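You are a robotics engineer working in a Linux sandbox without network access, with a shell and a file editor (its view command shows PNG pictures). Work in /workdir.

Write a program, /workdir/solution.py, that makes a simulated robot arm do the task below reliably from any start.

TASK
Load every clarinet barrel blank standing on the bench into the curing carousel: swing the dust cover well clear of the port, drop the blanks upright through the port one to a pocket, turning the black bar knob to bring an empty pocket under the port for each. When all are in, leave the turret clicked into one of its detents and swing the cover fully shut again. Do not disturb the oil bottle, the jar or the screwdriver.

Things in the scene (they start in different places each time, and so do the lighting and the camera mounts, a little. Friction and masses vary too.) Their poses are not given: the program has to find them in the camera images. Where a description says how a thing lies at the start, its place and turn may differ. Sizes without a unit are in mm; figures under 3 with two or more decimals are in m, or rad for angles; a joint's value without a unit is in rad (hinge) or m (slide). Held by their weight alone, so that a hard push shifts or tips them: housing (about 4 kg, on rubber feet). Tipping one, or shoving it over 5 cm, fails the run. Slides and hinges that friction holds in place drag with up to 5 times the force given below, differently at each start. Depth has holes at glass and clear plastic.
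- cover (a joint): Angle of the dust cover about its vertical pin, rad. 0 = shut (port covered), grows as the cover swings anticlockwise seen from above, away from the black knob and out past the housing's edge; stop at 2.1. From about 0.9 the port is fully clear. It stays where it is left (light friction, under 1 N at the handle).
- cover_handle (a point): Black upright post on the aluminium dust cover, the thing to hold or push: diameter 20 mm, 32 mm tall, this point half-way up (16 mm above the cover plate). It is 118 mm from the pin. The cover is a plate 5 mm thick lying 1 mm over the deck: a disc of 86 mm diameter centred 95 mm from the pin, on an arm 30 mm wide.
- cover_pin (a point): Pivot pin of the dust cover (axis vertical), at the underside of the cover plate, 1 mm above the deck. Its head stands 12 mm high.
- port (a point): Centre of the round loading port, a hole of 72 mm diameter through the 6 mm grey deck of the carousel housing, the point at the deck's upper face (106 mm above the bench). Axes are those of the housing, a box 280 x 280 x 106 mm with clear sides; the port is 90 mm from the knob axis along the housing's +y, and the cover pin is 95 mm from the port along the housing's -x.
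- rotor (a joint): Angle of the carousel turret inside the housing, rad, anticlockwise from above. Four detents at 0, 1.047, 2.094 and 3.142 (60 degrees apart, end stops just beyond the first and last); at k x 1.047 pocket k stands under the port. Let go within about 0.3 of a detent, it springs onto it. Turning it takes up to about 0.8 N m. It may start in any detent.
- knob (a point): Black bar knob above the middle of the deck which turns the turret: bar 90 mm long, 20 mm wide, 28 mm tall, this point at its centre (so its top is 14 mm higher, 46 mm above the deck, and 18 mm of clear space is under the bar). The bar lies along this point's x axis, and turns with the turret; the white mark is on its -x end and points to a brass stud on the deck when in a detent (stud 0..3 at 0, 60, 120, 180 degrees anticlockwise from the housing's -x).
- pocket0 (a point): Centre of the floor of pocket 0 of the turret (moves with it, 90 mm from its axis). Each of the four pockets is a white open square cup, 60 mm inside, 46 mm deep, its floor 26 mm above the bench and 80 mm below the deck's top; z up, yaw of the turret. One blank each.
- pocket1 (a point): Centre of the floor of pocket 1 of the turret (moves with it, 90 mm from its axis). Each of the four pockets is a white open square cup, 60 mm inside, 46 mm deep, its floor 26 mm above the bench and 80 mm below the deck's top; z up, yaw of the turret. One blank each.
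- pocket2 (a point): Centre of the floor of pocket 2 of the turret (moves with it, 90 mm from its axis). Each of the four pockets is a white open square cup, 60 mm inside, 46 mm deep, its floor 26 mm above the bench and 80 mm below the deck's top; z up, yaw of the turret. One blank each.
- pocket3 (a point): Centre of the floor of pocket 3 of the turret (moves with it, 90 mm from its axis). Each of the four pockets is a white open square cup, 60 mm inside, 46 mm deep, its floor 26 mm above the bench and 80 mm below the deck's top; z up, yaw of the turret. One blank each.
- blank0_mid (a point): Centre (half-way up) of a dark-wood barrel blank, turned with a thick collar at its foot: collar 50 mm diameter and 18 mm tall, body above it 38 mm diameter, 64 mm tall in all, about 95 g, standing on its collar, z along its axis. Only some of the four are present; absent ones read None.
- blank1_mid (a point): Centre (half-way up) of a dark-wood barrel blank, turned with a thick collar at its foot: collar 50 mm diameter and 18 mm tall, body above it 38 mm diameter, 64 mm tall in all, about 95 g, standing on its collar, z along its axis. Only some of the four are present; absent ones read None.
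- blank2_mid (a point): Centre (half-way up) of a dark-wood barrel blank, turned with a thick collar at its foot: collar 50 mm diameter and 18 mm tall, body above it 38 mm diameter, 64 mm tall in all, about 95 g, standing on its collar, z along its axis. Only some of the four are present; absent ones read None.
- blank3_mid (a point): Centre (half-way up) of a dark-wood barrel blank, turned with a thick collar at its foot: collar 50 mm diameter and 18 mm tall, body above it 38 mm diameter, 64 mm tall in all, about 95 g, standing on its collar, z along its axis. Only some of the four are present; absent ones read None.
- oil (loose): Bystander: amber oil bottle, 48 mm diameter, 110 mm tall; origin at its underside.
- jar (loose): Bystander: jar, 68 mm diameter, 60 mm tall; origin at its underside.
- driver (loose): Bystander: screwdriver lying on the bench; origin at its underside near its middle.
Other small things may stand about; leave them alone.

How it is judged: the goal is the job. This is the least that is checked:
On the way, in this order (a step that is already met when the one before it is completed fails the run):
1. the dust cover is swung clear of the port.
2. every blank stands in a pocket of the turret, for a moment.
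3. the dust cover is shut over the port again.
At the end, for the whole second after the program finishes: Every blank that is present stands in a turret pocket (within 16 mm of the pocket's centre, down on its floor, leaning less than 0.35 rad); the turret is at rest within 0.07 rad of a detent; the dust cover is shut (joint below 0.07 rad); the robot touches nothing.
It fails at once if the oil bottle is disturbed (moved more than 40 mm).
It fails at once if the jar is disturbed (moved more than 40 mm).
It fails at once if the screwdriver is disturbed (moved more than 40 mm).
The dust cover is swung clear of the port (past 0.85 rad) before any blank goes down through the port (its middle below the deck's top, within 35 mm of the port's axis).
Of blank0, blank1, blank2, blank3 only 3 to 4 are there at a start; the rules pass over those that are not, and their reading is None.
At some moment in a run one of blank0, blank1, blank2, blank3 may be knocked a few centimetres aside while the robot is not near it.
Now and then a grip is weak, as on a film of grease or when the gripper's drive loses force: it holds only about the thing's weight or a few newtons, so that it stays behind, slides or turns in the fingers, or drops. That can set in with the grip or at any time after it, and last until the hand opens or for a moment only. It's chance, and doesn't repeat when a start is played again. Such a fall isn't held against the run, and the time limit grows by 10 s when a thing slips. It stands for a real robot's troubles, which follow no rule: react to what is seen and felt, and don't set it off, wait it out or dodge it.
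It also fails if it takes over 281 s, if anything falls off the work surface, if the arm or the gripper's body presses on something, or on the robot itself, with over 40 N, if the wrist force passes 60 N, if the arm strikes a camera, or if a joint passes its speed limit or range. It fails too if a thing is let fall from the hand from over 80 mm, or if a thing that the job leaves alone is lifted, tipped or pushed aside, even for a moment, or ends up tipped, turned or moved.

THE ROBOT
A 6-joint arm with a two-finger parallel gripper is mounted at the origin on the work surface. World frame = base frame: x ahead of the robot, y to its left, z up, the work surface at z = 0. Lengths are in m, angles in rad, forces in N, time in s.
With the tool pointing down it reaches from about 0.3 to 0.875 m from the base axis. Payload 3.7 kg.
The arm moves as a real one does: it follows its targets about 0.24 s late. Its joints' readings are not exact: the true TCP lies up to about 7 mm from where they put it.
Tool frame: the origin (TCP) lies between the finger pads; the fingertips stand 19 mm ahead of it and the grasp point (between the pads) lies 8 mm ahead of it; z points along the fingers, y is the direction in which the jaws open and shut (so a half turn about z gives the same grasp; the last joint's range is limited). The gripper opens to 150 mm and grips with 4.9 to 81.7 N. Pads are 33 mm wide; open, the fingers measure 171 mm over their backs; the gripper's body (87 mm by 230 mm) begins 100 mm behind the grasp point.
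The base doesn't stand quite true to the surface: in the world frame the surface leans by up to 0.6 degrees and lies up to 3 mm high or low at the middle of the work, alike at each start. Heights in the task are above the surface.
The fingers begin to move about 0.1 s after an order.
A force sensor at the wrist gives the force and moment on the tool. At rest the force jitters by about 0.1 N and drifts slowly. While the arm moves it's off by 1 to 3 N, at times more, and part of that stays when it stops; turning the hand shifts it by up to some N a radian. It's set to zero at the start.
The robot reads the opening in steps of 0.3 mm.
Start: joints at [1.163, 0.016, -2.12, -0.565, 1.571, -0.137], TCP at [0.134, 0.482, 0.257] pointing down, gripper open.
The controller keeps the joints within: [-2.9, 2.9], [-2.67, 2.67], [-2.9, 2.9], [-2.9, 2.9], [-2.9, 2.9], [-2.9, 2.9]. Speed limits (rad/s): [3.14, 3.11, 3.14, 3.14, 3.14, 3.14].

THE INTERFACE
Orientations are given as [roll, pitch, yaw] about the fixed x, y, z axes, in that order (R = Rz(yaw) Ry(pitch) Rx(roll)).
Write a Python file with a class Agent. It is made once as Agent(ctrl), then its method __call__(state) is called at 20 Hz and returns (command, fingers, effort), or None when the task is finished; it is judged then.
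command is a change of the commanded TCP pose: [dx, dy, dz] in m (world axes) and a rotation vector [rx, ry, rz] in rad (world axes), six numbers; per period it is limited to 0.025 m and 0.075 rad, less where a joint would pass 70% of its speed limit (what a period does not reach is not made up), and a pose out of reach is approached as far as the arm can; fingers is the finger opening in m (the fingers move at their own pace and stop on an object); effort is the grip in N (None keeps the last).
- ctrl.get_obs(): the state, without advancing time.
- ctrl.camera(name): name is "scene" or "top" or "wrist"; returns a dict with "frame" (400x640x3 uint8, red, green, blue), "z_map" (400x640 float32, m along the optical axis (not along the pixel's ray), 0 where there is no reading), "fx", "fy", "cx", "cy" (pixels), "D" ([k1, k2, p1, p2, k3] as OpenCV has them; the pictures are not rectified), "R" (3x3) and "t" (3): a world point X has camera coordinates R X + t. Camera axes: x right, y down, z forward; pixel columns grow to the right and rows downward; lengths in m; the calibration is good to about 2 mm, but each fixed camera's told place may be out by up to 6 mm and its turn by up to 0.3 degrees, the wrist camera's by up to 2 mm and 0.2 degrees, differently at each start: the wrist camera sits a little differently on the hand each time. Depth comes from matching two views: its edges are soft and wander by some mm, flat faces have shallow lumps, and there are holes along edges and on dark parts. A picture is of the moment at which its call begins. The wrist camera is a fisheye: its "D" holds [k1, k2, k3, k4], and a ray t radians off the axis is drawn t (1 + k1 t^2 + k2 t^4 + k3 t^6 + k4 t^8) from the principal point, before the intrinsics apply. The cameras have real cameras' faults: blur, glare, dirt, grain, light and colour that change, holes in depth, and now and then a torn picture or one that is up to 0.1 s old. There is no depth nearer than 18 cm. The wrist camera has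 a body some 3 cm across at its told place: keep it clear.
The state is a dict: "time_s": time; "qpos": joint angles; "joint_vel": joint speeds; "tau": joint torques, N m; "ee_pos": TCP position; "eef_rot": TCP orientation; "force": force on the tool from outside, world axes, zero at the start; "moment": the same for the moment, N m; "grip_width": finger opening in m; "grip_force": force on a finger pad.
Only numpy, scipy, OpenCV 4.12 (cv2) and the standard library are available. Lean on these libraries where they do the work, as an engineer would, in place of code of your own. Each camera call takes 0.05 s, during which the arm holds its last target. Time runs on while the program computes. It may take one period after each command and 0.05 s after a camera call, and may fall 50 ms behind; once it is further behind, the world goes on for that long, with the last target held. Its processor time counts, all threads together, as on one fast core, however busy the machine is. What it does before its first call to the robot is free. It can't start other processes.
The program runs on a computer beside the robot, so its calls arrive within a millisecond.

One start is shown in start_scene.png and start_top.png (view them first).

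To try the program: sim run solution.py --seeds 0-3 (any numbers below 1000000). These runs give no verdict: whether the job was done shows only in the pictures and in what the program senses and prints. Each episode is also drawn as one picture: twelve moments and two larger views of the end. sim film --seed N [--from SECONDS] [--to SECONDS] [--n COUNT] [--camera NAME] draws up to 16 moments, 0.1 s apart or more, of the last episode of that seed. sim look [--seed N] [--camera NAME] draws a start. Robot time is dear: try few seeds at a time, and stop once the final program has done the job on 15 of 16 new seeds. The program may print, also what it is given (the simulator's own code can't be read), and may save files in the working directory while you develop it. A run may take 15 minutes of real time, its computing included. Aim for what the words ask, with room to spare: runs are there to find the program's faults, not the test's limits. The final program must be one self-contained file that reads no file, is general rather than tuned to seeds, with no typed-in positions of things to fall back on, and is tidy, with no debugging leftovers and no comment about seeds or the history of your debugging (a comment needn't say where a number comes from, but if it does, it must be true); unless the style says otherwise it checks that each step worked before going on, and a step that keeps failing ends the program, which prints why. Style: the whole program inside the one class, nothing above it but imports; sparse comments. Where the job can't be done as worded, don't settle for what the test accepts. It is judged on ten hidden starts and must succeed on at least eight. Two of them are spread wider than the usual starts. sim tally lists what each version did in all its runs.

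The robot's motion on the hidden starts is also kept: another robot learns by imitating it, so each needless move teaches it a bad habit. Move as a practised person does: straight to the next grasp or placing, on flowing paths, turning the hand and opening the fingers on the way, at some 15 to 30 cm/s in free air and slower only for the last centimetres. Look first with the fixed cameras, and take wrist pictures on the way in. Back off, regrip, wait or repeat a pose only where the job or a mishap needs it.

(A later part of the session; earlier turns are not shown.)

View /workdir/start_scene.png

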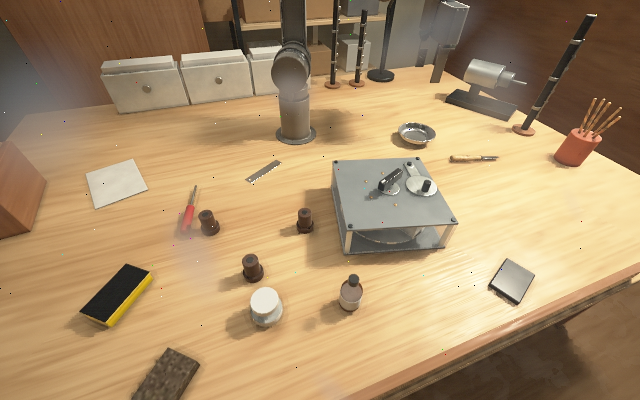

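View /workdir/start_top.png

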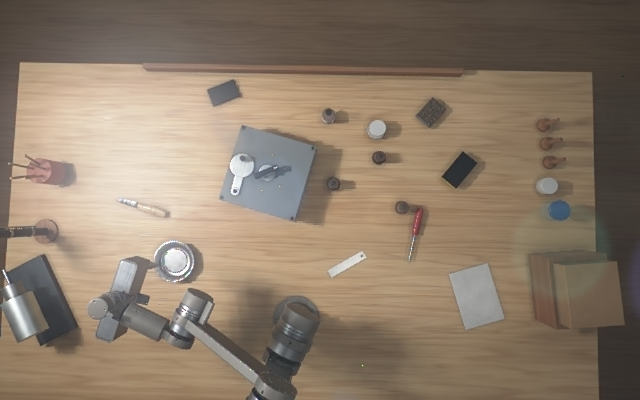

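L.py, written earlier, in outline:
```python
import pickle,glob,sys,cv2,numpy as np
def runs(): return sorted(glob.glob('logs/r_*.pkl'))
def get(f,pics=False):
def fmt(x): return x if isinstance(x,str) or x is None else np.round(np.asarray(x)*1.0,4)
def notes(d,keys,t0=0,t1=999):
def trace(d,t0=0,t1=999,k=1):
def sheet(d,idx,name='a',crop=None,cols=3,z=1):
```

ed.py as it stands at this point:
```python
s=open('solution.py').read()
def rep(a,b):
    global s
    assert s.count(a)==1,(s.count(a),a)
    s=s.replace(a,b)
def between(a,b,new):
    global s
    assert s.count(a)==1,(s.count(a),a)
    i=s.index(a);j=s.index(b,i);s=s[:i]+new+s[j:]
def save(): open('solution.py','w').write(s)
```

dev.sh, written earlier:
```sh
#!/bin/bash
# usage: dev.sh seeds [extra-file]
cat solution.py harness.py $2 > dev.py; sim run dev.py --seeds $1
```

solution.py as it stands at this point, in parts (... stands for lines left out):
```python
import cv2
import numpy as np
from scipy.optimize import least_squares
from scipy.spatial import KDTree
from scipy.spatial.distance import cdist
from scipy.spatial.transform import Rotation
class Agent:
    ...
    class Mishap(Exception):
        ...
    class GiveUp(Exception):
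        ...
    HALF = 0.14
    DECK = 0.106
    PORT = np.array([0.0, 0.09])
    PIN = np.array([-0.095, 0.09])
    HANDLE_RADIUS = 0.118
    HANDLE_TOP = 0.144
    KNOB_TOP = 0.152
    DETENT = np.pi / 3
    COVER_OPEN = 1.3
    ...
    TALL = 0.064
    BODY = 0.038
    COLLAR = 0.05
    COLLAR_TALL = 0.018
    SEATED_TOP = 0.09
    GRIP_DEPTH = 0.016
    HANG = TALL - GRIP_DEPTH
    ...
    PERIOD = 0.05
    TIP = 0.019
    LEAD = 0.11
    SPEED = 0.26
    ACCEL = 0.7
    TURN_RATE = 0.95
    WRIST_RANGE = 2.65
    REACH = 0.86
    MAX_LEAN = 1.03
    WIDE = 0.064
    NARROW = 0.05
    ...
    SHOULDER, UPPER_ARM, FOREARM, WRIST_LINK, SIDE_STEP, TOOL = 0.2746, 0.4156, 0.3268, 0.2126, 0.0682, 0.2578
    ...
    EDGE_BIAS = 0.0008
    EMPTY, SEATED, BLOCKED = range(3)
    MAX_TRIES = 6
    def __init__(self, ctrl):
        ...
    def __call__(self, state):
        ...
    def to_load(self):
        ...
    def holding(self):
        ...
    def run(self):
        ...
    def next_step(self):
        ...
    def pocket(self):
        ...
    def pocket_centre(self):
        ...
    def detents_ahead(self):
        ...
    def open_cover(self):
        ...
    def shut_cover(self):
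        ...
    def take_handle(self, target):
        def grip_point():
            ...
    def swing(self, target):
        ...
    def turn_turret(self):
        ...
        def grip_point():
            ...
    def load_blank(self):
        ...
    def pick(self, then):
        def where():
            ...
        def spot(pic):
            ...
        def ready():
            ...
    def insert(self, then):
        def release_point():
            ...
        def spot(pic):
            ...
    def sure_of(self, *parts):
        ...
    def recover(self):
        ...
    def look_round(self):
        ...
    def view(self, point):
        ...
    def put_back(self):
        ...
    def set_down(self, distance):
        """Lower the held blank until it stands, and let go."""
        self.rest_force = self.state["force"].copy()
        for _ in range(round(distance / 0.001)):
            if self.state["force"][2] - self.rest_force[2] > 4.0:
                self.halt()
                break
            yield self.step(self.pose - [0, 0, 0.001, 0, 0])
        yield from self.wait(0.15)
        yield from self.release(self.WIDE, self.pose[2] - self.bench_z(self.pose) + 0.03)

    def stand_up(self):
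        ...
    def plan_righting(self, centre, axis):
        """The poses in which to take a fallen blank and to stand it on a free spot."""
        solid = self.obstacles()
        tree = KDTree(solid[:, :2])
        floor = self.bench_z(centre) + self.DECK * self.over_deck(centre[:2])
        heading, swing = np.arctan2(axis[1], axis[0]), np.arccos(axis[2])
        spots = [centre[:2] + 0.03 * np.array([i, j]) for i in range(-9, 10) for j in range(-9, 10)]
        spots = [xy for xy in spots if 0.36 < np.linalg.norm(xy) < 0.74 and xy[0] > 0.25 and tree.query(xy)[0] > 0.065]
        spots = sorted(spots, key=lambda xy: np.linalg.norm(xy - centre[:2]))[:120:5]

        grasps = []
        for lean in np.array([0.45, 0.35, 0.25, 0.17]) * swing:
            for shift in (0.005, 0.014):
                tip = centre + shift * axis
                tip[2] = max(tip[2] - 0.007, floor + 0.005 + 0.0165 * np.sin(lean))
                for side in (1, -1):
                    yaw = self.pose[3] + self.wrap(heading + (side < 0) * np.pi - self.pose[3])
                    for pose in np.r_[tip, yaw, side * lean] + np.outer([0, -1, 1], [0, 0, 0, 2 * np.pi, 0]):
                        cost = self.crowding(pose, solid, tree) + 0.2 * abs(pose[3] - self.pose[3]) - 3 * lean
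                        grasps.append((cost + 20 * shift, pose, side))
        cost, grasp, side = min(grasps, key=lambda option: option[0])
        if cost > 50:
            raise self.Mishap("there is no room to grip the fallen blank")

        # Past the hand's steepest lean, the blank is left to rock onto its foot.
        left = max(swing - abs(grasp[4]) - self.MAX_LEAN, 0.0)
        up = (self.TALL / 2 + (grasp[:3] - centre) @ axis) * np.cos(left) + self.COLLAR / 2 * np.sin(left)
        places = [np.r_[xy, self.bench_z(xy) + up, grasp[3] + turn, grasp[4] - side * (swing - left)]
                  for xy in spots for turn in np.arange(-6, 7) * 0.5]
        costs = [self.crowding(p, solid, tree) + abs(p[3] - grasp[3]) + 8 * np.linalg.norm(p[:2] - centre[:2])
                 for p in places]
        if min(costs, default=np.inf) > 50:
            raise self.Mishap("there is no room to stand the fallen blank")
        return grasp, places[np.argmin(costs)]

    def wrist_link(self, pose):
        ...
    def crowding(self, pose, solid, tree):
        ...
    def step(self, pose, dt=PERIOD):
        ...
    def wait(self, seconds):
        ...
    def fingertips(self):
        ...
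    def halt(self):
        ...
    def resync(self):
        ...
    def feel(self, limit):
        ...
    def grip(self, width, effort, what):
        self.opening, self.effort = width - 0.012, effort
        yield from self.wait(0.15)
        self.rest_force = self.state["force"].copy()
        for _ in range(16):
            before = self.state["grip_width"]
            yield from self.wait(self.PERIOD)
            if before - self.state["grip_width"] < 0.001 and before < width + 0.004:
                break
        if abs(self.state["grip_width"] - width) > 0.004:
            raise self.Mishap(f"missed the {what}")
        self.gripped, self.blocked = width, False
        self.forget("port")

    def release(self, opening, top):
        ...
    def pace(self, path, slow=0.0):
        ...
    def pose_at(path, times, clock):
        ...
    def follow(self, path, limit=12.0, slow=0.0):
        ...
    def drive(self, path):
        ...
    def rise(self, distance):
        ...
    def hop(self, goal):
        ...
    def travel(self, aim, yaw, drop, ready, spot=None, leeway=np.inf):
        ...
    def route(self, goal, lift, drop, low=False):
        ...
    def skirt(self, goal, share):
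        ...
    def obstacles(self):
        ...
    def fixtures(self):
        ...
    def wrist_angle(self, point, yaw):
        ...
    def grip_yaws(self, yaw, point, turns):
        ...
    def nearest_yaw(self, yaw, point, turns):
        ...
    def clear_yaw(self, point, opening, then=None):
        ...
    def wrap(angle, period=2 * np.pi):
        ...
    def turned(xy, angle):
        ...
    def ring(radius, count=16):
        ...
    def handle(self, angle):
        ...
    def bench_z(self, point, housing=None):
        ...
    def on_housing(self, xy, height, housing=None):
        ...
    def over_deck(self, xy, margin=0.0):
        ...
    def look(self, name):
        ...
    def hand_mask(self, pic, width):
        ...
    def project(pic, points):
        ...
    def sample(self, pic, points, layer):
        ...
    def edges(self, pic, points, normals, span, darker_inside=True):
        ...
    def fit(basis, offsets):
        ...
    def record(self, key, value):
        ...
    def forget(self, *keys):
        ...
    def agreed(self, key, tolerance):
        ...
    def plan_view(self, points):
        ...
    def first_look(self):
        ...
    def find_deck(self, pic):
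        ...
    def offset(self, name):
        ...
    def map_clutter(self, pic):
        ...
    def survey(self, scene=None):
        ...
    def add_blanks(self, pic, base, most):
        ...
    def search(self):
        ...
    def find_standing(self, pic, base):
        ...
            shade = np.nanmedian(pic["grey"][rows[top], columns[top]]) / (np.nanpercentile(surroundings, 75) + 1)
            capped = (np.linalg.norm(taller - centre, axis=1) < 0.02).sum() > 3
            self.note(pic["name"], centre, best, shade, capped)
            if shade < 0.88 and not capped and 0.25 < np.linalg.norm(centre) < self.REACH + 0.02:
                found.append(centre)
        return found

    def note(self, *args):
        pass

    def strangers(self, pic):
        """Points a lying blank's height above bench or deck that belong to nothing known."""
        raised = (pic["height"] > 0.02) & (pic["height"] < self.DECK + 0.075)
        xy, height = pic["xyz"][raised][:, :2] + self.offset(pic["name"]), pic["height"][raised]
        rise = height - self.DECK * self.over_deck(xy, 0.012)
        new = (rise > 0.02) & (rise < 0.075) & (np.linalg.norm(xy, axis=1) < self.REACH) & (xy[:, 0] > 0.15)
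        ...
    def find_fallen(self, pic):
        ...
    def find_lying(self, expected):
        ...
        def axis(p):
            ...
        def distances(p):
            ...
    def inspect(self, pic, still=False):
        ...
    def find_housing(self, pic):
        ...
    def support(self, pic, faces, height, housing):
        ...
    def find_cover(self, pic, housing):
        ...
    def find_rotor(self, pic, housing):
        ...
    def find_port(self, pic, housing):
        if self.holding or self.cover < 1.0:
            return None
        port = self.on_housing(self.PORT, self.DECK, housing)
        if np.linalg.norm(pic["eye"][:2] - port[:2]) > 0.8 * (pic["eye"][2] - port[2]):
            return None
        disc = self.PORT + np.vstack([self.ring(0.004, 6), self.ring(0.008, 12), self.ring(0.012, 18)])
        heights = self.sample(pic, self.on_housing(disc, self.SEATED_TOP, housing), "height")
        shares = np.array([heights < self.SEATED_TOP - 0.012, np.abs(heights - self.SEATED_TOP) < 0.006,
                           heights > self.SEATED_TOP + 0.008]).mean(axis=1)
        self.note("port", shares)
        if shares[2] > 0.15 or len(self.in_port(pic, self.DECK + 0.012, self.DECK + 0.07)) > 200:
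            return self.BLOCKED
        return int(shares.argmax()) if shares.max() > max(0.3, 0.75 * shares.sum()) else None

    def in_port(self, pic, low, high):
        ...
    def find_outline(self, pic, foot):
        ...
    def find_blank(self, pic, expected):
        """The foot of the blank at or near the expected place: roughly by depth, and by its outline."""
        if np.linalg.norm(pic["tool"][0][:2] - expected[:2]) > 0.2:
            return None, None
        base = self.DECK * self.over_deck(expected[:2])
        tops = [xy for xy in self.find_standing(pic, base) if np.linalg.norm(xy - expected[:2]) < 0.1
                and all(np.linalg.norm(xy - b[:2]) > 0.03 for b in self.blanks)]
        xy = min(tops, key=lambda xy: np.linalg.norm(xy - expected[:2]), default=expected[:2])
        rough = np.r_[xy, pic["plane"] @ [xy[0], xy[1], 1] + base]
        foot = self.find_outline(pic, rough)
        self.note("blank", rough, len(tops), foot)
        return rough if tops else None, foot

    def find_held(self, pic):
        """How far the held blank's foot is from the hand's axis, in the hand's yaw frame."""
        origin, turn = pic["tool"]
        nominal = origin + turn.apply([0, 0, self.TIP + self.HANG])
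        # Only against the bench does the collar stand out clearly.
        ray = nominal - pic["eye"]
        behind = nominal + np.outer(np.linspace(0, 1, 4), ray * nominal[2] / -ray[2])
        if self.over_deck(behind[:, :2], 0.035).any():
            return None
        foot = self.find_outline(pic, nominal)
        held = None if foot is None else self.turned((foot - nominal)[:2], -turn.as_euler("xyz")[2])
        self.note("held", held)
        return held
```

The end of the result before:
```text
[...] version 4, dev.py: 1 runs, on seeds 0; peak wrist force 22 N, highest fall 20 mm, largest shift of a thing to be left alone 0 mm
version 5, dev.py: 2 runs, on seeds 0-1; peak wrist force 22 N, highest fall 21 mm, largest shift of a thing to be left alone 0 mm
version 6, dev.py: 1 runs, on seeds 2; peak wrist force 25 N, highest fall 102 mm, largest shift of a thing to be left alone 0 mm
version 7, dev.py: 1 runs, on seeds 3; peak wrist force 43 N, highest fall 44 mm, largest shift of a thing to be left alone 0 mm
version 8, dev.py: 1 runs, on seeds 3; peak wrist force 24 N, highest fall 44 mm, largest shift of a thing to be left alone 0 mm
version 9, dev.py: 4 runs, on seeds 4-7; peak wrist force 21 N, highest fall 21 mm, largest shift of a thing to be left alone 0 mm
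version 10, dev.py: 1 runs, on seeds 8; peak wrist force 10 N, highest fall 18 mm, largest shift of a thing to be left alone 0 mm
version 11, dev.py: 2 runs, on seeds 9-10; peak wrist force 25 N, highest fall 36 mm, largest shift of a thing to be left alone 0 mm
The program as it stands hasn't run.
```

```bash
cd /workdir && sed -n 826,952p solution.py
```

```bash
cd /workdir && cat > t.py <<'E'
from L import *
d=get('logs/r_224663_548_50.pkl',True)
for e in d['ev']: print(e)
notes(d,['lying','fallen'])
n=len(d['pics']); print(n)
sheet(d,[n-3,n-2,n-1,n-4],cols=2)
print(d['log'][-1]['blanks'],d['log'][-1]['pose'])
E
python t.py
```

View /workdir/pics/a.png

```text
    def agreed(self, key, tolerance):
        """The median of the latest sightings if most agree, since a picture may be torn or old."""
        latest = np.array(self.seen[key][-5 if key == "housing" else -3:])
        if len(latest) < 2:
            return None
        middle = np.median(latest, axis=0)
        errors = np.abs(latest - middle).reshape(len(latest), -1)[:, :2].max(axis=1)
        if (errors < tolerance / 2).sum() <= len(latest) // 2:
            return None
        self.confirmed.add(key)
        return middle

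    def plan_view(self, points):
        """Occupancy of the bench in 5 mm cells, and the x or y of each cell."""
        axis = np.arange(-self.REACH - 0.06, self.REACH + 0.06, 0.005)
        grid = np.zeros((len(axis), len(axis)), np.uint8)
        index = np.round((points[:, :2] - axis[0]) / 0.005).astype(int)
        index = index[((index >= 0) & (index < len(axis))).all(axis=1)]
        grid[index[:, 0], index[:, 1]] = 1
        return grid, axis

    # ------------------------------------------------------------------ the bench as a whole

    def first_look(self):
        for attempt in range(self.MAX_TRIES):
            pics = [self.look("scene"), self.look("top")]
            decks = {pic["name"]: deck for pic in pics if (deck := self.find_deck(pic)) is not None}
            name = "scene" if attempt < self.MAX_TRIES - 1 else next(iter(decks), None)
            if name in decks:
                self.deck_seen = decks
                plane = pics[0]["plane"]
                self.housing = np.r_[decks[name], plane @ np.r_[decks[name][:2], 1], plane[:2]]
                self.survey(pics[0])
                self.map_clutter(pics[0])
                if self.blanks:
                    return
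        raise self.GiveUp("cannot find the housing and the blanks")

    def find_deck(self, pic):
        grid, axis = self.plan_view(pic["xyz"][np.abs(pic["height"] - self.DECK - 0.002) < 0.012])
        grid = cv2.morphologyEx(grid, cv2.MORPH_CLOSE, np.ones((3, 3)))
        grid = cv2.morphologyEx(grid, cv2.MORPH_OPEN, np.ones((7, 7)))
        for outline in cv2.findContours(grid, cv2.RETR_EXTERNAL, cv2.CHAIN_APPROX_NONE)[0]:
            centre, size, angle = cv2.minAreaRect(axis[outline[:, 0, ::-1]].astype(np.float32))
            if np.abs(np.subtract(size, 2 * self.HALF)).max() > 0.035:
                continue
            # The cover and its handle stand proud of the deck on the port's side.
            yaws = self.wrap(np.radians(angle) + np.arange(4) * np.pi / 2)
            above = (pic["height"] > self.DECK - 0.015) & (pic["height"] < self.KNOB_TOP + 0.01)
            near = cdist([centre + self.turned([0.012, 0.098], yaw) for yaw in yaws], pic["xyz"][above][:, :2]) < 0.03
            proud = near @ (pic["height"][above] - self.DECK) / np.maximum(near.sum(axis=1), 1)
            return np.r_[centre, yaws[proud.argmax()]]
        return None

    def offset(self, name):
        """The shift that puts a fixed camera's view of the housing where the wrist camera has it."""
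        return self.housing[:2] - self.deck_seen.get(name, self.housing)[:2]

    def map_clutter(self, pic):
        raised = (pic["height"] > 0.015) & (pic["height"] < 0.2)
        xy, height = pic["xyz"][raised][:, :2], pic["height"][raised]
        other = ~self.over_deck(xy, 0.02) & (np.linalg.norm(xy, axis=1) < self.REACH + 0.1) & (xy[:, 0] > 0.15)
        for foot in self.blanks:
            other &= np.linalg.norm(xy - foot[:2], axis=1) > 0.036
        order = np.flatnonzero(other)[np.argsort(-height[other])]
        order = order[np.unique(np.round(xy[order] / 0.006) @ [1, 1000], return_index=True)[1]]
        clutter = np.c_[xy[order], height[order] + self.bench_z(xy[order])]
        # Glass gives no depth, and a bottle is wider than its cap.
        caps = clutter[height[order] > 0.09]
        self.clutter = np.vstack([clutter] + [caps + np.r_[xy, -0.02] for xy in self.ring(0.013, 6)])

    def survey(self, scene=None):
        """Find the blanks that stand on the bench; those the arm hides are taken to be where they were."""
        known, self.blanks = self.blanks, []
        self.add_blanks(scene or self.look("scene"), 0.0, 4 - len(self.full))
        self.total = max(self.total, len(self.blanks) + len(self.full))
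        for foot in known:
            if len(self.blanks) < self.to_load and all(np.linalg.norm(foot - b) > 0.06 for b in self.blanks):
                self.blanks.append(foot)
        if not self.blanks and self.to_load:
            self.add_blanks(self.look("top"), 0.0, self.to_load)

    def add_blanks(self, pic, base, most):
        for xy in self.find_standing(pic, base):
            xy = xy + self.offset(pic["name"])
            if (len(self.blanks) < most and self.over_deck(xy) == (base > 0)
                    and all(np.linalg.norm(xy - b[:2]) > 0.04 for b in self.blanks)):
                self.blanks.append(np.r_[xy, self.bench_z(xy) + base])

    def search(self):
        """After a mishap a blank may stand or lie anywhere, on the deck too."""
        pics = [self.look("wrist"), self.look("scene")]
        self.blanks, self.fallen = [], None
        for pic in pics:
            for base in (0.0, self.DECK):
                self.add_blanks(pic, base, self.to_load)
        for pic in pics:
            if len(self.blanks) < self.to_load and self.fallen is None:
                self.fallen = self.find_fallen(pic)

    def find_standing(self, pic, base):
        """Centres of dark discs a blank's width across and a blank's height above `base`."""
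        rise = pic["height"] - base - self.TALL
        tolerance, least = {"wrist": (0.005, 0.45), "scene": (0.008, 0.5), "top": (0.016, 0.7)}[pic["name"]]
        rows, columns = np.nonzero(np.abs(rise + tolerance / 4) < tolerance)
        points = pic["xyz"][rows, columns, :2]
        grid, axis = self.plan_view(points)
        radius = np.hypot(*np.mgrid[-6:7, -6:7]) * 0.005
        disc, rim = radius < 0.017, (radius > 0.0245) & (radius < 0.032)
        score = cv2.filter2D(grid, cv2.CV_32F, disc / disc.sum() - rim / rim.sum())
        taller = pic["xyz"][(rise > 0.025) & (rise < 0.06)][:, :2]
        found = []
        for _ in range(12):
            _, best, _, (j, i) = cv2.minMaxLoc(score)
            if best < least:
                break
            cv2.circle(score, (j, i), 8, 0, -1)
            centre = axis[[i, j]]
            for _ in range(2):
                top = np.linalg.norm(points - centre, axis=1) < 0.024
                centre = points[top].mean(axis=0)
            row, column, size = int(rows[top].mean()), int(columns[top].mean()), 2 * np.ptp(columns[top]) + 1
            surroundings = pic["grey"][max(row - size, 0):row + size, max(column - size, 0):column + size]
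            shade = np.nanmedian(pic["grey"][rows[top], columns[top]]) / (np.nanpercentile(surroundings, 75) + 1)
            capped = (np.linalg.norm(taller - centre, axis=1) < 0.02).sum() > 3
            self.note(pic["name"], centre, best, shade, capped)
            if shade < 0.88 and not capped and 0.25 < np.linalg.norm(centre) < self.REACH + 0.02:
```

```text
(0.0, 'open_cover', 4, 0.0, None, array([ 0.5485,  0.0504, -0.2742,  0.0038, -0.0026, -0.0032]))
(5.9, 'open_cover', 4, 0.7037488860000278, 1.6013773912499045, array([ 0.5449,  0.0513, -0.2751, -0.0025, -0.0101,  0.0007]))
(8.45, 'turn_turret', 4, np.float64(1.3), 1.6013773912499045, array([ 0.5449,  0.0513, -0.2751, -0.0025, -0.0101,  0.0007]))
(15.0, 'load_blank', 4, 1.30469505929744, 3.141592653589793, array([ 0.5456,  0.0512, -0.2779, -0.0018, -0.0066,  0.0003]))
(24.3, 'stand_up', 4, 1.30469505929744, 3.133932250183131, array([ 0.5452,  0.0521, -0.2739, -0.0013, -0.0086,  0.0025]))
(27.1, 'stand_up', 4, 1.30469505929744, 3.133875536356635, array([ 0.5444,  0.0534, -0.2756,  0.0001, -0.0066,  0.0031]))
(29.7, 'stand_up', 4, 1.30469505929744, 3.133818822530139, array([ 0.5444,  0.0533, -0.2752,  0.0001, -0.0066,  0.0032]))
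(32.3, 'stand_up', 4, 1.30469505929744, 3.129495606684247, array([ 0.5445,  0.0537, -0.2747,  0.0001, -0.0067,  0.0032]))
(34.9, 'stand_up', 4, 1.30469505929744, 3.1250864929765836, array([ 0.5445,  0.0535, -0.2747,  0.0001, -0.0066,  0.0031]))
(37.5, 'stand_up', 4, 1.30469505929744, 3.124703602590944, array([ 0.5445,  0.0537, -0.2747,  0.0001, -0.0067,  0.0031]))
(40.1, 'stand_up', 4, 1.30469505929744, 3.1242022786918717, array([ 0.5445,  0.0534, -0.2755,  0.0001, -0.0067,  0.0031]))
72 24.3 fallen wrist [ 0.525 -0.195] 0.8395
82 25.6 lying [ 0.5157 -0.1933  0.0219  2.8596 -0.1134] 0.0004
87 27.1 fallen wrist [ 0.53  -0.195] 0.8272
96 28.2 lying [ 0.5162 -0.1935  0.0218  2.8597 -0.1237] 0.0005
101 29.7 fallen wrist [ 0.525 -0.195] 0.8025
110 30.8 lying [ 0.5157 -0.1933  0.0218  2.8451 -0.1132] 0.0005
115 32.3 fallen wrist [ 0.53  -0.195] 0.8272
124 33.4 lying [ 0.516  -0.1933  0.0219  2.8747 -0.1242] 0.0004
129 34.9 fallen wrist [ 0.525 -0.195] 0.8272
138 36.0 lying [ 0.5156 -0.1933  0.0218  2.865  -0.1125] 0.0004
143 37.5 fallen wrist [ 0.525 -0.195] 0.8395
152 38.6 lying [ 0.5159 -0.1932  0.0218  2.8447 -0.1204] 0.0004
157 40.1 fallen wrist [ 0.525 -0.195] 0.8148
161
[array([ 0.4223, -0.2964, -0.0002]), array([ 0.5638, -0.4371, -0.0016]), array([ 0.4898, -0.4401, -0.0011])] [ 0.4673 -0.1784  0.18   -0.2814  0.    ]
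```

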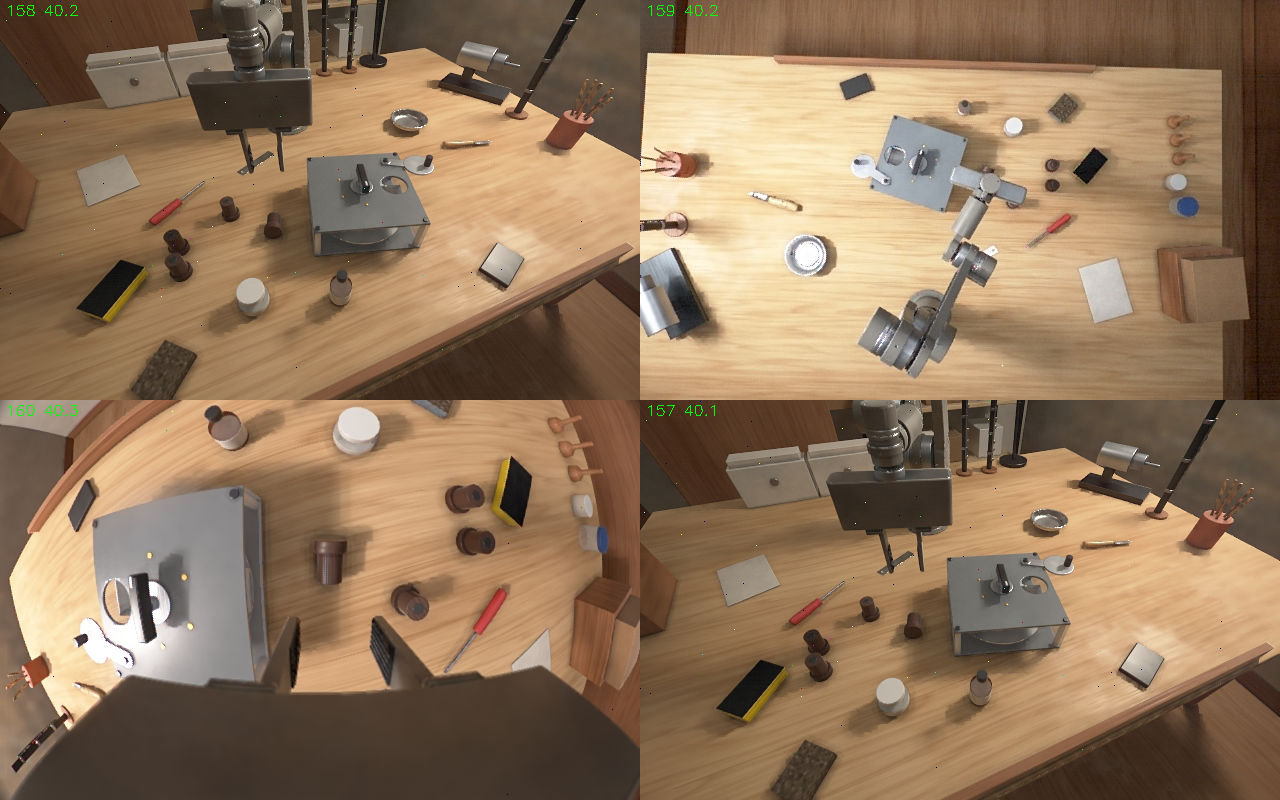

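```bash
cd /workdir && cat > t.py <<'E'
from ed import *
rep("for lean in np.array([0.45, 0.35, 0.25, 0.17]) * swing:","for lean in np.array([0.45, 0.35, 0.25, 0.17, 0.0]) * swing:")
rep("grasps.append((cost + 20 * shift, pose, side))","grasps.append((cost + 20 * shift + 20 * (lean == 0), pose, side))")
between("        # Past the hand's steepest lean","        if min(costs, default",'''        if grasp[4] == 0:
            # With no room to lean here, the blank is first laid down where there is.
            up, tilt, needed = grasp[2] - floor, 0.0, [0, 0, 0.01, 0, side * 0.45 * swing]
        else:
            # Past the hand's steepest lean, the blank is left to rock onto its foot.
            left = max(swing - abs(grasp[4]) - self.MAX_LEAN, 0.0)
            up = (self.TALL / 2 + (grasp[:3] - centre) @ axis) * np.cos(left) + self.COLLAR / 2 * np.sin(left)
            tilt, needed = grasp[4] - side * (swing - left), 0.0
        places = [np.r_[xy, self.bench_z(xy) + up, grasp[3] + turn, tilt]
                  for xy in spots for turn in np.arange(-6, 7) * 0.5]
        costs = [self.crowding(p + needed, solid, tree) + abs(p[3] - grasp[3]) + 8 * np.linalg.norm(p[:2] - centre[:2])
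                 for p in places]
''')
rep('"""The poses in which to take a fallen blank and to stand it on a free spot."""','"""The poses in which to take a fallen blank and to put it down on a free spot."""')
save()
E
python t.py && cat off.py | head -40 && ./dev.sh 10 inj2.py
```

```text
from u import *
from solution import Agent
import time
np.set_printoptions(precision=4,suppress=True,linewidth=200)
class C:
    def __init__(s,d): s.d=d;s.i=0
    def camera(s,n): return dict(s.d[n][s.i%len(s.d[n])])
    def get_obs(s): return s.d['st']
class A(Agent):
    def note(s,*a): print('    ',*[np.round(np.asarray(x)*1.0,4) if not isinstance(x,str) and x is not None else x for x in a])
if __name__=='__main__':
  for i,d in enumerate(load()):
    a=A(C(d));t=time.time();a.first_look();print(i,a.housing,a.to_load,a.deck_seen,len(a.clutter),time.time()-t)
    for n in('scene','top'): print(a.find_deck(a.look(n)),a.proud*1000)
seed 10: ran (113.09 s, 0.34 s of it while the program computed)
  peaks (forces smoothed over 0.04 s; joint_speed as a share of its limit): {'wrist_N': 38.59, 'joint_speed': 0.53}
  printed:
    4.5 s, open_cover: the grip slipped
    21.1 s, load_blank: injected
    63.0 s, load_blank: injected
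    Done: 4 blanks loaded, turret in a detent, cover shut.
    /workdir/logs/r_225222_548_50.pkl open@0.0 open@5.9 turn@8.4 load@15.0 stan@24.3 stan@33.6 load@48.6 turn@53.5 load@56.9 stan@66.3 load@78.5 turn@84.0 load@87.4 turn@94.8 load@98.3 shut@105.8 end@111.3
seed 10 drawn, picture: /workdir/pics/film_28_10.png
1 run
```

```bash
cd /workdir && cat > t.py <<'E'
from L import *
d=get(runs()[-1])
plot(d)
F=np.array([np.linalg.norm(l['st']['force']) for l in d['log']]);t=np.array([l['st']['time_s'] for l in d['log']])
k=F.argmax();trace(d,t[k]-1,t[k]+1)
E
python t.py
```

View /workdir/pics/film_28_10.png

View /workdir/pics/b.png

```text
44.10 [ 0.429 -0.128  0.065 -1.301  0.931] [  3.4 -14.3   9.9] [ 1.4 -0.3 -2.2] 0.02 w 37.5/26 f 40
44.15 [ 0.429 -0.128  0.061 -1.301  0.931] [  3.3 -14.2   7.5] [ 0.9  0.5 -1.4] 0.02 w 37.5/26 f 40
44.20 [ 0.429 -0.128  0.057 -1.301  0.931] [  3.3 -14.3   5.9] [ 0.8  0.  -0.8] 0.02 w 37.5/26 f 40
44.25 [ 0.429 -0.128  0.054 -1.301  0.931] [  3.6 -14.5   4.7] [ 0.7 -0.8 -0.1] 0.02 w 37.5/26 f 40
44.30 [ 0.429 -0.128  0.051 -1.301  0.931] [  3.8 -14.7   3.7] [ 0.4  0.3 -0. ] 0.01 w 37.5/26 f 40
44.35 [ 0.429 -0.128  0.049 -1.301  0.931] [  4.  -14.9   1.5] [ 0.3 -1.  -0.3] 0.01 w 37.5/26 f 40
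44.40 [ 0.429 -0.128  0.048 -1.301  0.931] [  4.1 -15.   -0.4] [ 0.1 -1.2 -0.7] 0.01 w 37.5/26 f 40
44.45 [ 0.429 -0.128  0.048 -1.301  0.931] [  4.1 -14.9  -3.2] [ 1.1 -0.9 -0.3] 0.01 w 37.5/26 f 40
44.50 [ 0.429 -0.128  0.047 -1.301  0.931] [  4.  -14.8  -4.4] [ 0.8 -0.6 -1.4] 0.02 w 37.5/26 f 40
44.55 [ 0.429 -0.128  0.046 -1.301  0.931] [  3.9 -14.7  -4.9] [ 1.1  0.1 -1. ] 0.01 w 37.5/26 f 40
44.60 [ 0.429 -0.128  0.045 -1.301  0.931] [  4.  -14.7  -4.7] [ 1.4  0.5 -0.2] 0.02 w 37.5/26 f 40
44.65 [ 0.429 -0.128  0.044 -1.301  0.931] [  4.2 -14.8  -4.3] [ 1.9  0.1 -0. ] 0.0 w 37.5/26 f 40
44.70 [ 0.429 -0.128  0.043 -1.301  0.931] [  4.3 -15.   -4. ] [ 0.8 -0.2  0. ] 0.0 w 37.5/26 f 40
44.75 [ 0.429 -0.128  0.042 -1.301  0.931] [  4.4 -15.   -4. ] [ 1.3  0.  -0.2] 0.01 w 37.5/26 f 40
44.80 [ 0.429 -0.128  0.041 -1.301  0.931] [  4.3 -14.9  -4. ] [ 2.   0.2 -0.1] 0.01 w 37.5/26 f 40
44.85 [ 0.429 -0.128  0.04  -1.301  0.931] [  4.2 -14.8  -4. ] [ 1.9 -0.2 -0.5] 0.01 w 37.5/26 f 40
44.90 [ 0.429 -0.128  0.039 -1.301  0.931] [  4.2 -14.8  -4.1] [ 1.4  0.2 -0.5] 0.02 w 37.5/26 f 40
44.95 [ 0.429 -0.128  0.038 -1.301  0.931] [  4.1 -14.7  -4.2] [ 1.1  0.3 -0.8] 0.01 w 37.5/26 f 40
45.00 [ 0.429 -0.128  0.041 -1.301  0.931] [  4.  -14.7  -7.7] [-0.  -2.4 13.5] 0.35 w 37.5/26 f 40
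45.05 [ 0.429 -0.128  0.041 -1.301  0.931] [  4.4 -14.7  -7.9] [-7.1 -1.6 36.3] 1.56 w 37.5/26 f 40
45.10 [ 0.429 -0.128  0.041 -1.301  0.931] [  4.6 -14.7  -8. ] [-7.2 -1.5 38.7] 1.62 w 37.5/26 f 40
45.15 [ 0.429 -0.128  0.041 -1.301  0.931] [  4.6 -14.7  -8. ] [-7.  -1.7 38.6] 1.61 w 37.5/64 f 40
45.20 [ 0.429 -0.128  0.041 -1.301  0.931] [  4.6 -14.7  -7.9] [-6.6 -0.3 34. ] 1.48 w 37.5/64 f 40
45.25 [ 0.429 -0.128  0.041 -1.301  0.931] [  4.6 -14.7  -7.9] [-4.7  0.  27.8] 1.13 w 37.5/64 f 40
45.30 [ 0.429 -0.128  0.041 -1.301  0.931] [  4.1 -14.9  -8.3] [ 1.7 -0.4  0.5] -0.02 w 41.4/64 f 0
45.35 [ 0.429 -0.128  0.042 -1.301  0.931] [  4.1 -14.8 -10. ] [ 1.3 -0.   0.9] -0.01 w 48.6/64 f 0
45.40 [ 0.429 -0.128  0.044 -1.301  0.931] [  4.1 -14.8 -11.9] [ 1.2 -0.1  0.6] 0.01 w 56.6/64 f 0
45.45 [ 0.429 -0.128  0.049 -1.301  0.931] [  3.9 -14.6 -16.3] [1.6 0.  0.6] -0.0 w 61.4/64 f 0
45.50 [ 0.429 -0.128  0.055 -1.301  0.931] [  3.4 -14.2 -21.9] [ 1.4 -0.3  0.1] 0.01 w 63.2/64 f 0
45.55 [ 0.429 -0.128  0.063 -1.301  0.931] [  3.  -13.8 -28.2] [ 1.5  0.2 -0.3] 0.02 w 63.8/64 f 0
45.60 [ 0.429 -0.128  0.072 -1.301  0.931] [  2.8 -13.7 -34.6] [ 1.3  0.3 -0.9] 0.02 w 63.8/64 f 0
45.65 [ 0.429 -0.128  0.084 -1.301  0.931] [  2.9 -13.7 -40.7] [1.5 1.3 1.3] 0.01 w 64.1/64 f 0
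45.70 [ 0.429 -0.128  0.097 -1.301  0.931] [  3.2 -13.9 -46.4] [0.1 0.3 0.8] 0.02 w 64.1/64 f 0
45.75 [ 0.429 -0.128  0.11  -1.301  0.931] [  3.4 -14.2 -50.6] [-0.7 -0.9 -0. ] 0.01 w 64.1/64 f 0
45.80 [ 0.429 -0.128  0.123 -1.301  0.931] [  3.7 -14.4 -53.2] [-0.2  1.8 -1.1] 0.01 w 64.1/64 f 0
45.85 [ 0.429 -0.128  0.135 -1.301  0.931] [  3.9 -14.6 -54.2] [ 1.   0.1 -0.3] 0.01 w 64.1/64 f 0
45.90 [ 0.429 -0.128  0.147 -1.301  0.931] [  4.3 -15.  -53. ] [1.2 0.7 0.8] 0.01 w 64.1/64 f 0
45.95 [ 0.429 -0.128  0.157 -1.301  0.931] [  4.7 -15.3 -49.8] [1.  1.  1.5] 0.01 w 64.1/64 f 0
46.00 [ 0.429 -0.128  0.165 -1.301  0.931] [  5.  -15.6 -44.8] [ 1.2 -0.3  1.8] 0.01 w 64.1/64 f 0
46.05 [ 0.429 -0.128  0.171 -1.301  0.931] [  5.3 -15.9 -38.9] [ 1.  -0.4  1.5] 0.01 w 64.1/64 f 0
46.10 [ 0.429 -0.128  0.176 -1.301  0.931] [  5.5 -16.  -32.3] [ 0.7 -0.9 -0.6] 0.01 w 64.1/64 f 0
```

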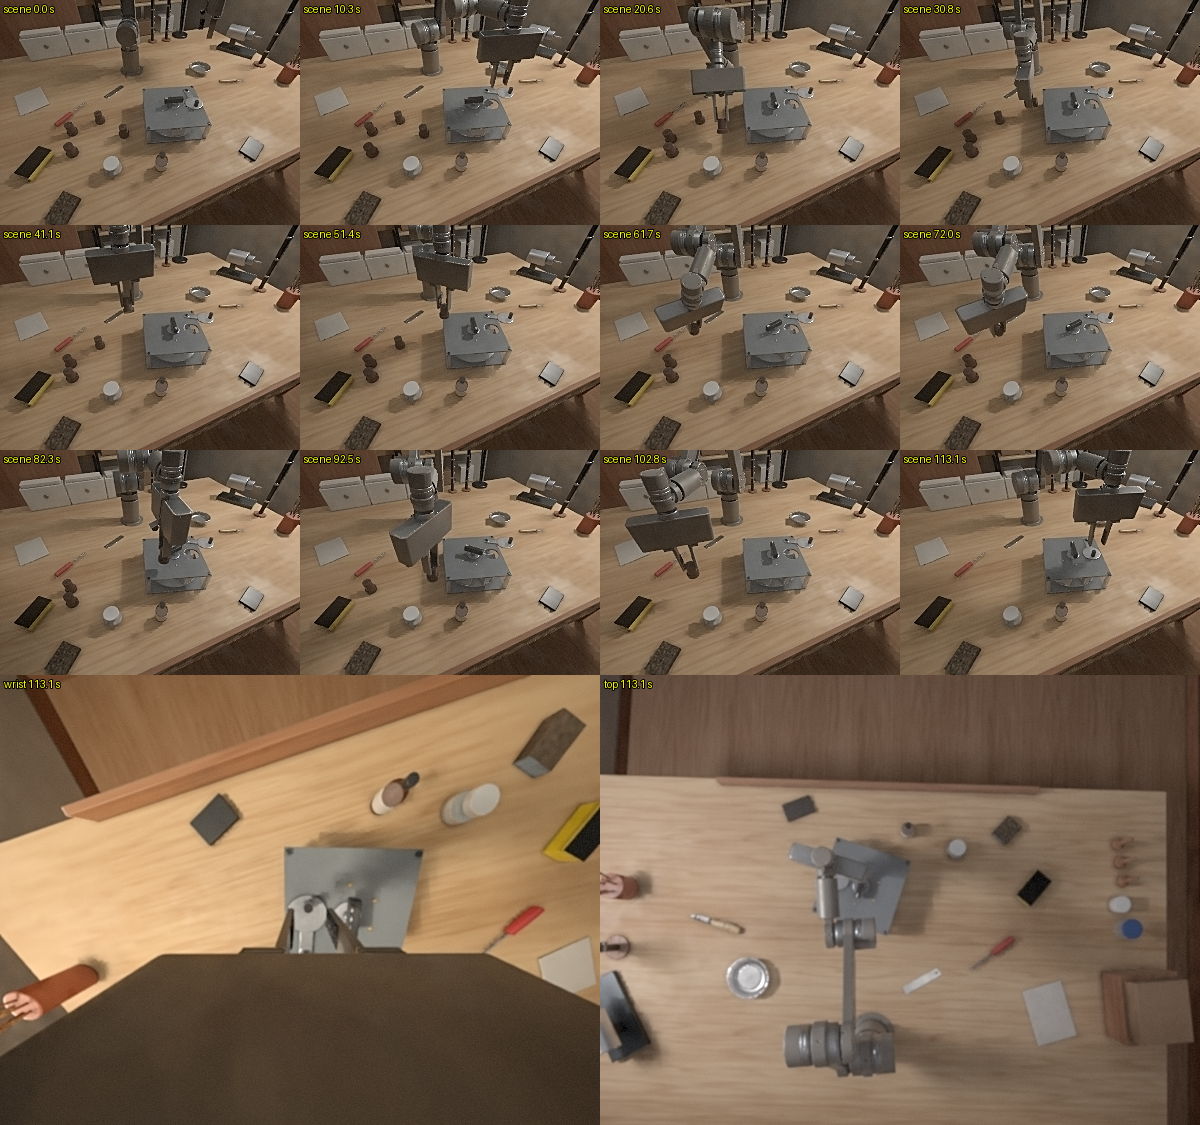

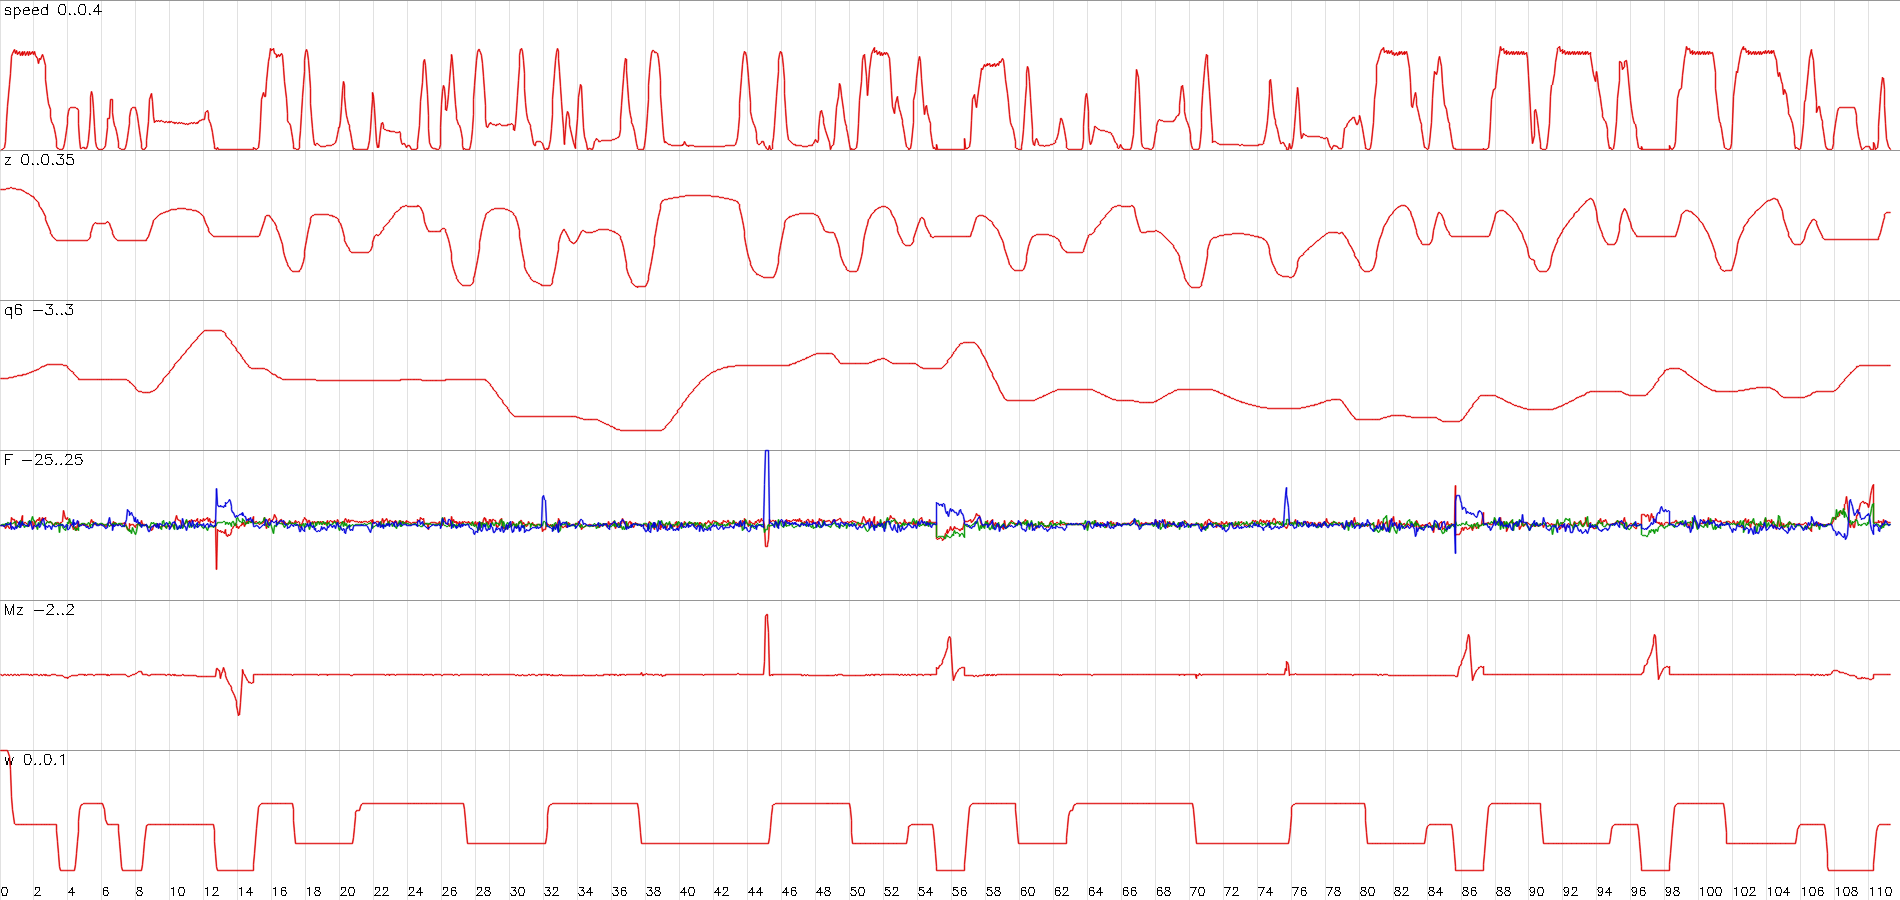

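```bash
cd /workdir && cp solution.py with_notes.txt && cat > t.py <<'E'
import ed,re
from ed import *
between("        for _ in range(round(distance / 0.001)):","        yield from self.wait(0.15)\n        yield from self.release(self.WIDE, self.pose[2]",'''        for _ in range(round(distance / 0.0005)):
            if self.state["force"][2] - self.rest_force[2] > 4.0:
                self.halt()
                self.pose[2] += 0.001
                break
            yield self.step(self.pose - [0, 0, 0.0005, 0, 0])
''')
rep('''    def note(self, *args):
        pass

''','')
ed.s=re.sub(r'^ *self\.note\(.*\n','',ed.s,flags=re.M)
rep('''        foot = self.find_outline(pic, rough)
        return rough if tops else None, foot''','''        return rough if tops else None, self.find_outline(pic, rough)''')
rep('''        held = None if foot is None else self.turned((foot - nominal)[:2], -turn.as_euler("xyz")[2])
        return held''','''        return None if foot is None else self.turned((foot - nominal)[:2], -turn.as_euler("xyz")[2])''')
rep('''        shares = np.array([heights < self.SEATED_TOP - 0.012, np.abs(heights - self.SEATED_TOP) < 0.006,
                           heights > self.SEATED_TOP + 0.008]).mean(axis=1)
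        if shares[2] > 0.15 or len(self.in_port(pic, self.DECK + 0.012, self.DECK + 0.07)) > 200:
            return self.BLOCKED
        return int(shares.argmax()) if shares.max() > max(0.3, 0.75 * shares.sum()) else None''','''        low, level, high = np.mean([heights < self.SEATED_TOP - 0.012, np.abs(heights - self.SEATED_TOP) < 0.006,
                                    heights > self.SEATED_TOP + 0.008], axis=1)
        if high > 0.15 or len(self.in_port(pic, self.DECK + 0.012, self.DECK + 0.07)) > 200:
            return self.BLOCKED
        if max(low, level) <= max(0.3, 0.75 * (low + level + high)):
            return None
        return self.SEATED if level > low else self.EMPTY''')
save()
E
python t.py; grep -n "note\|print" solution.py; awk 'length>120{print FILENAME":"FNR": "length}' solution.py; python -m pyflakes solution.py 2>&1 | head; python - <<'E'
import re
s=open('/workdir/solution.py').read()
for n in set(re.findall(r'def (\w+)',s))|set(re.findall(r'\b[A-Z][A-Z_]{2,}\b',s))|set(re.findall(r'self\.(\w+) = ',s)):
    if len(re.findall(r'\b'+n+r'\b',s))<2: print('unused',n)
E
python - <<'E'
import sys; sys.path.insert(0,'/workdir')
import os; os.chdir('/workdir')
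from off import *
for i,d in enumerate(load()):
    a=Agent(C(d)); a.first_look(); print(i,a.housing[:3],a.to_load,np.round([b[:2] for b in a.blanks],2).tolist())
E
```

```text
96:            print(f"Giving up: {why}")
124:                print(f"{self.state['time_s']:.1f} s, {step.__name__}: {why}")
126:        print(f"Done: {len(self.full)} blanks loaded, turret in a detent, cover shut.")
318:                print(f"{self.state['time_s']:.1f} s, recovering: {why}")
unused __init__
unused TCP
unused MORPH_OPEN
unused CHAIN_APPROX_NONE
unused RETR_EXTERNAL
unused INTER_NEAREST
unused __call__
unused TM_CCORR
unused INTER_LINEAR
unused MORPH_CLOSE
0 [0.4943 0.1684 0.1171] 3 [[0.41, -0.4], [0.57, -0.43], [0.55, -0.15]]
1 [0.47   0.1375 0.    ] 4 [[0.55, -0.41], [0.59, -0.32], [0.52, -0.23], [0.51, -0.14]]
2 [0.6006 0.1038 0.0997] 4 [[0.61, -0.26], [0.69, -0.22], [0.55, -0.43], [0.57, -0.12]]
3 [0.6202 0.1929 0.607 ] 3 [[0.63, -0.13], [0.41, -0.43], [0.51, -0.29]]
4 [ 0.5558  0.0906 -0.1419] 4 [[0.58, -0.42], [0.37, -0.3], [0.46, -0.25], [0.47, -0.12]]
5 [ 0.5754  0.0765 -0.0666] 3 [[0.55, -0.46], [0.43, -0.33], [0.5, -0.12]]
6 [0.5196 0.1655 0.0768] 3 [[0.42, -0.38], [0.54, -0.25], [0.44, -0.27]]
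7 [ 0.5792  0.0721 -0.3456] 3 [[0.53, -0.21], [0.5, -0.14], [0.5, -0.36]]
8 [ 0.5259  0.1624 -0.0588] 3 [[0.57, -0.34], [0.61, -0.24], [0.47, -0.26]]
9 [0.5195 0.1902 0.4515] 4 [[0.63, -0.32], [0.63, -0.15], [0.49, -0.23], [0.36, -0.29]]
10 [ 0.5488  0.0486 -0.2985] 4 [[0.56, -0.21], [0.43, -0.3], [0.57, -0.44], [0.45, -0.44]]
11 [ 0.4706  0.2212 -0.0644] 3 [[0.68, -0.2], [0.43, -0.43], [0.48, -0.21]]
```

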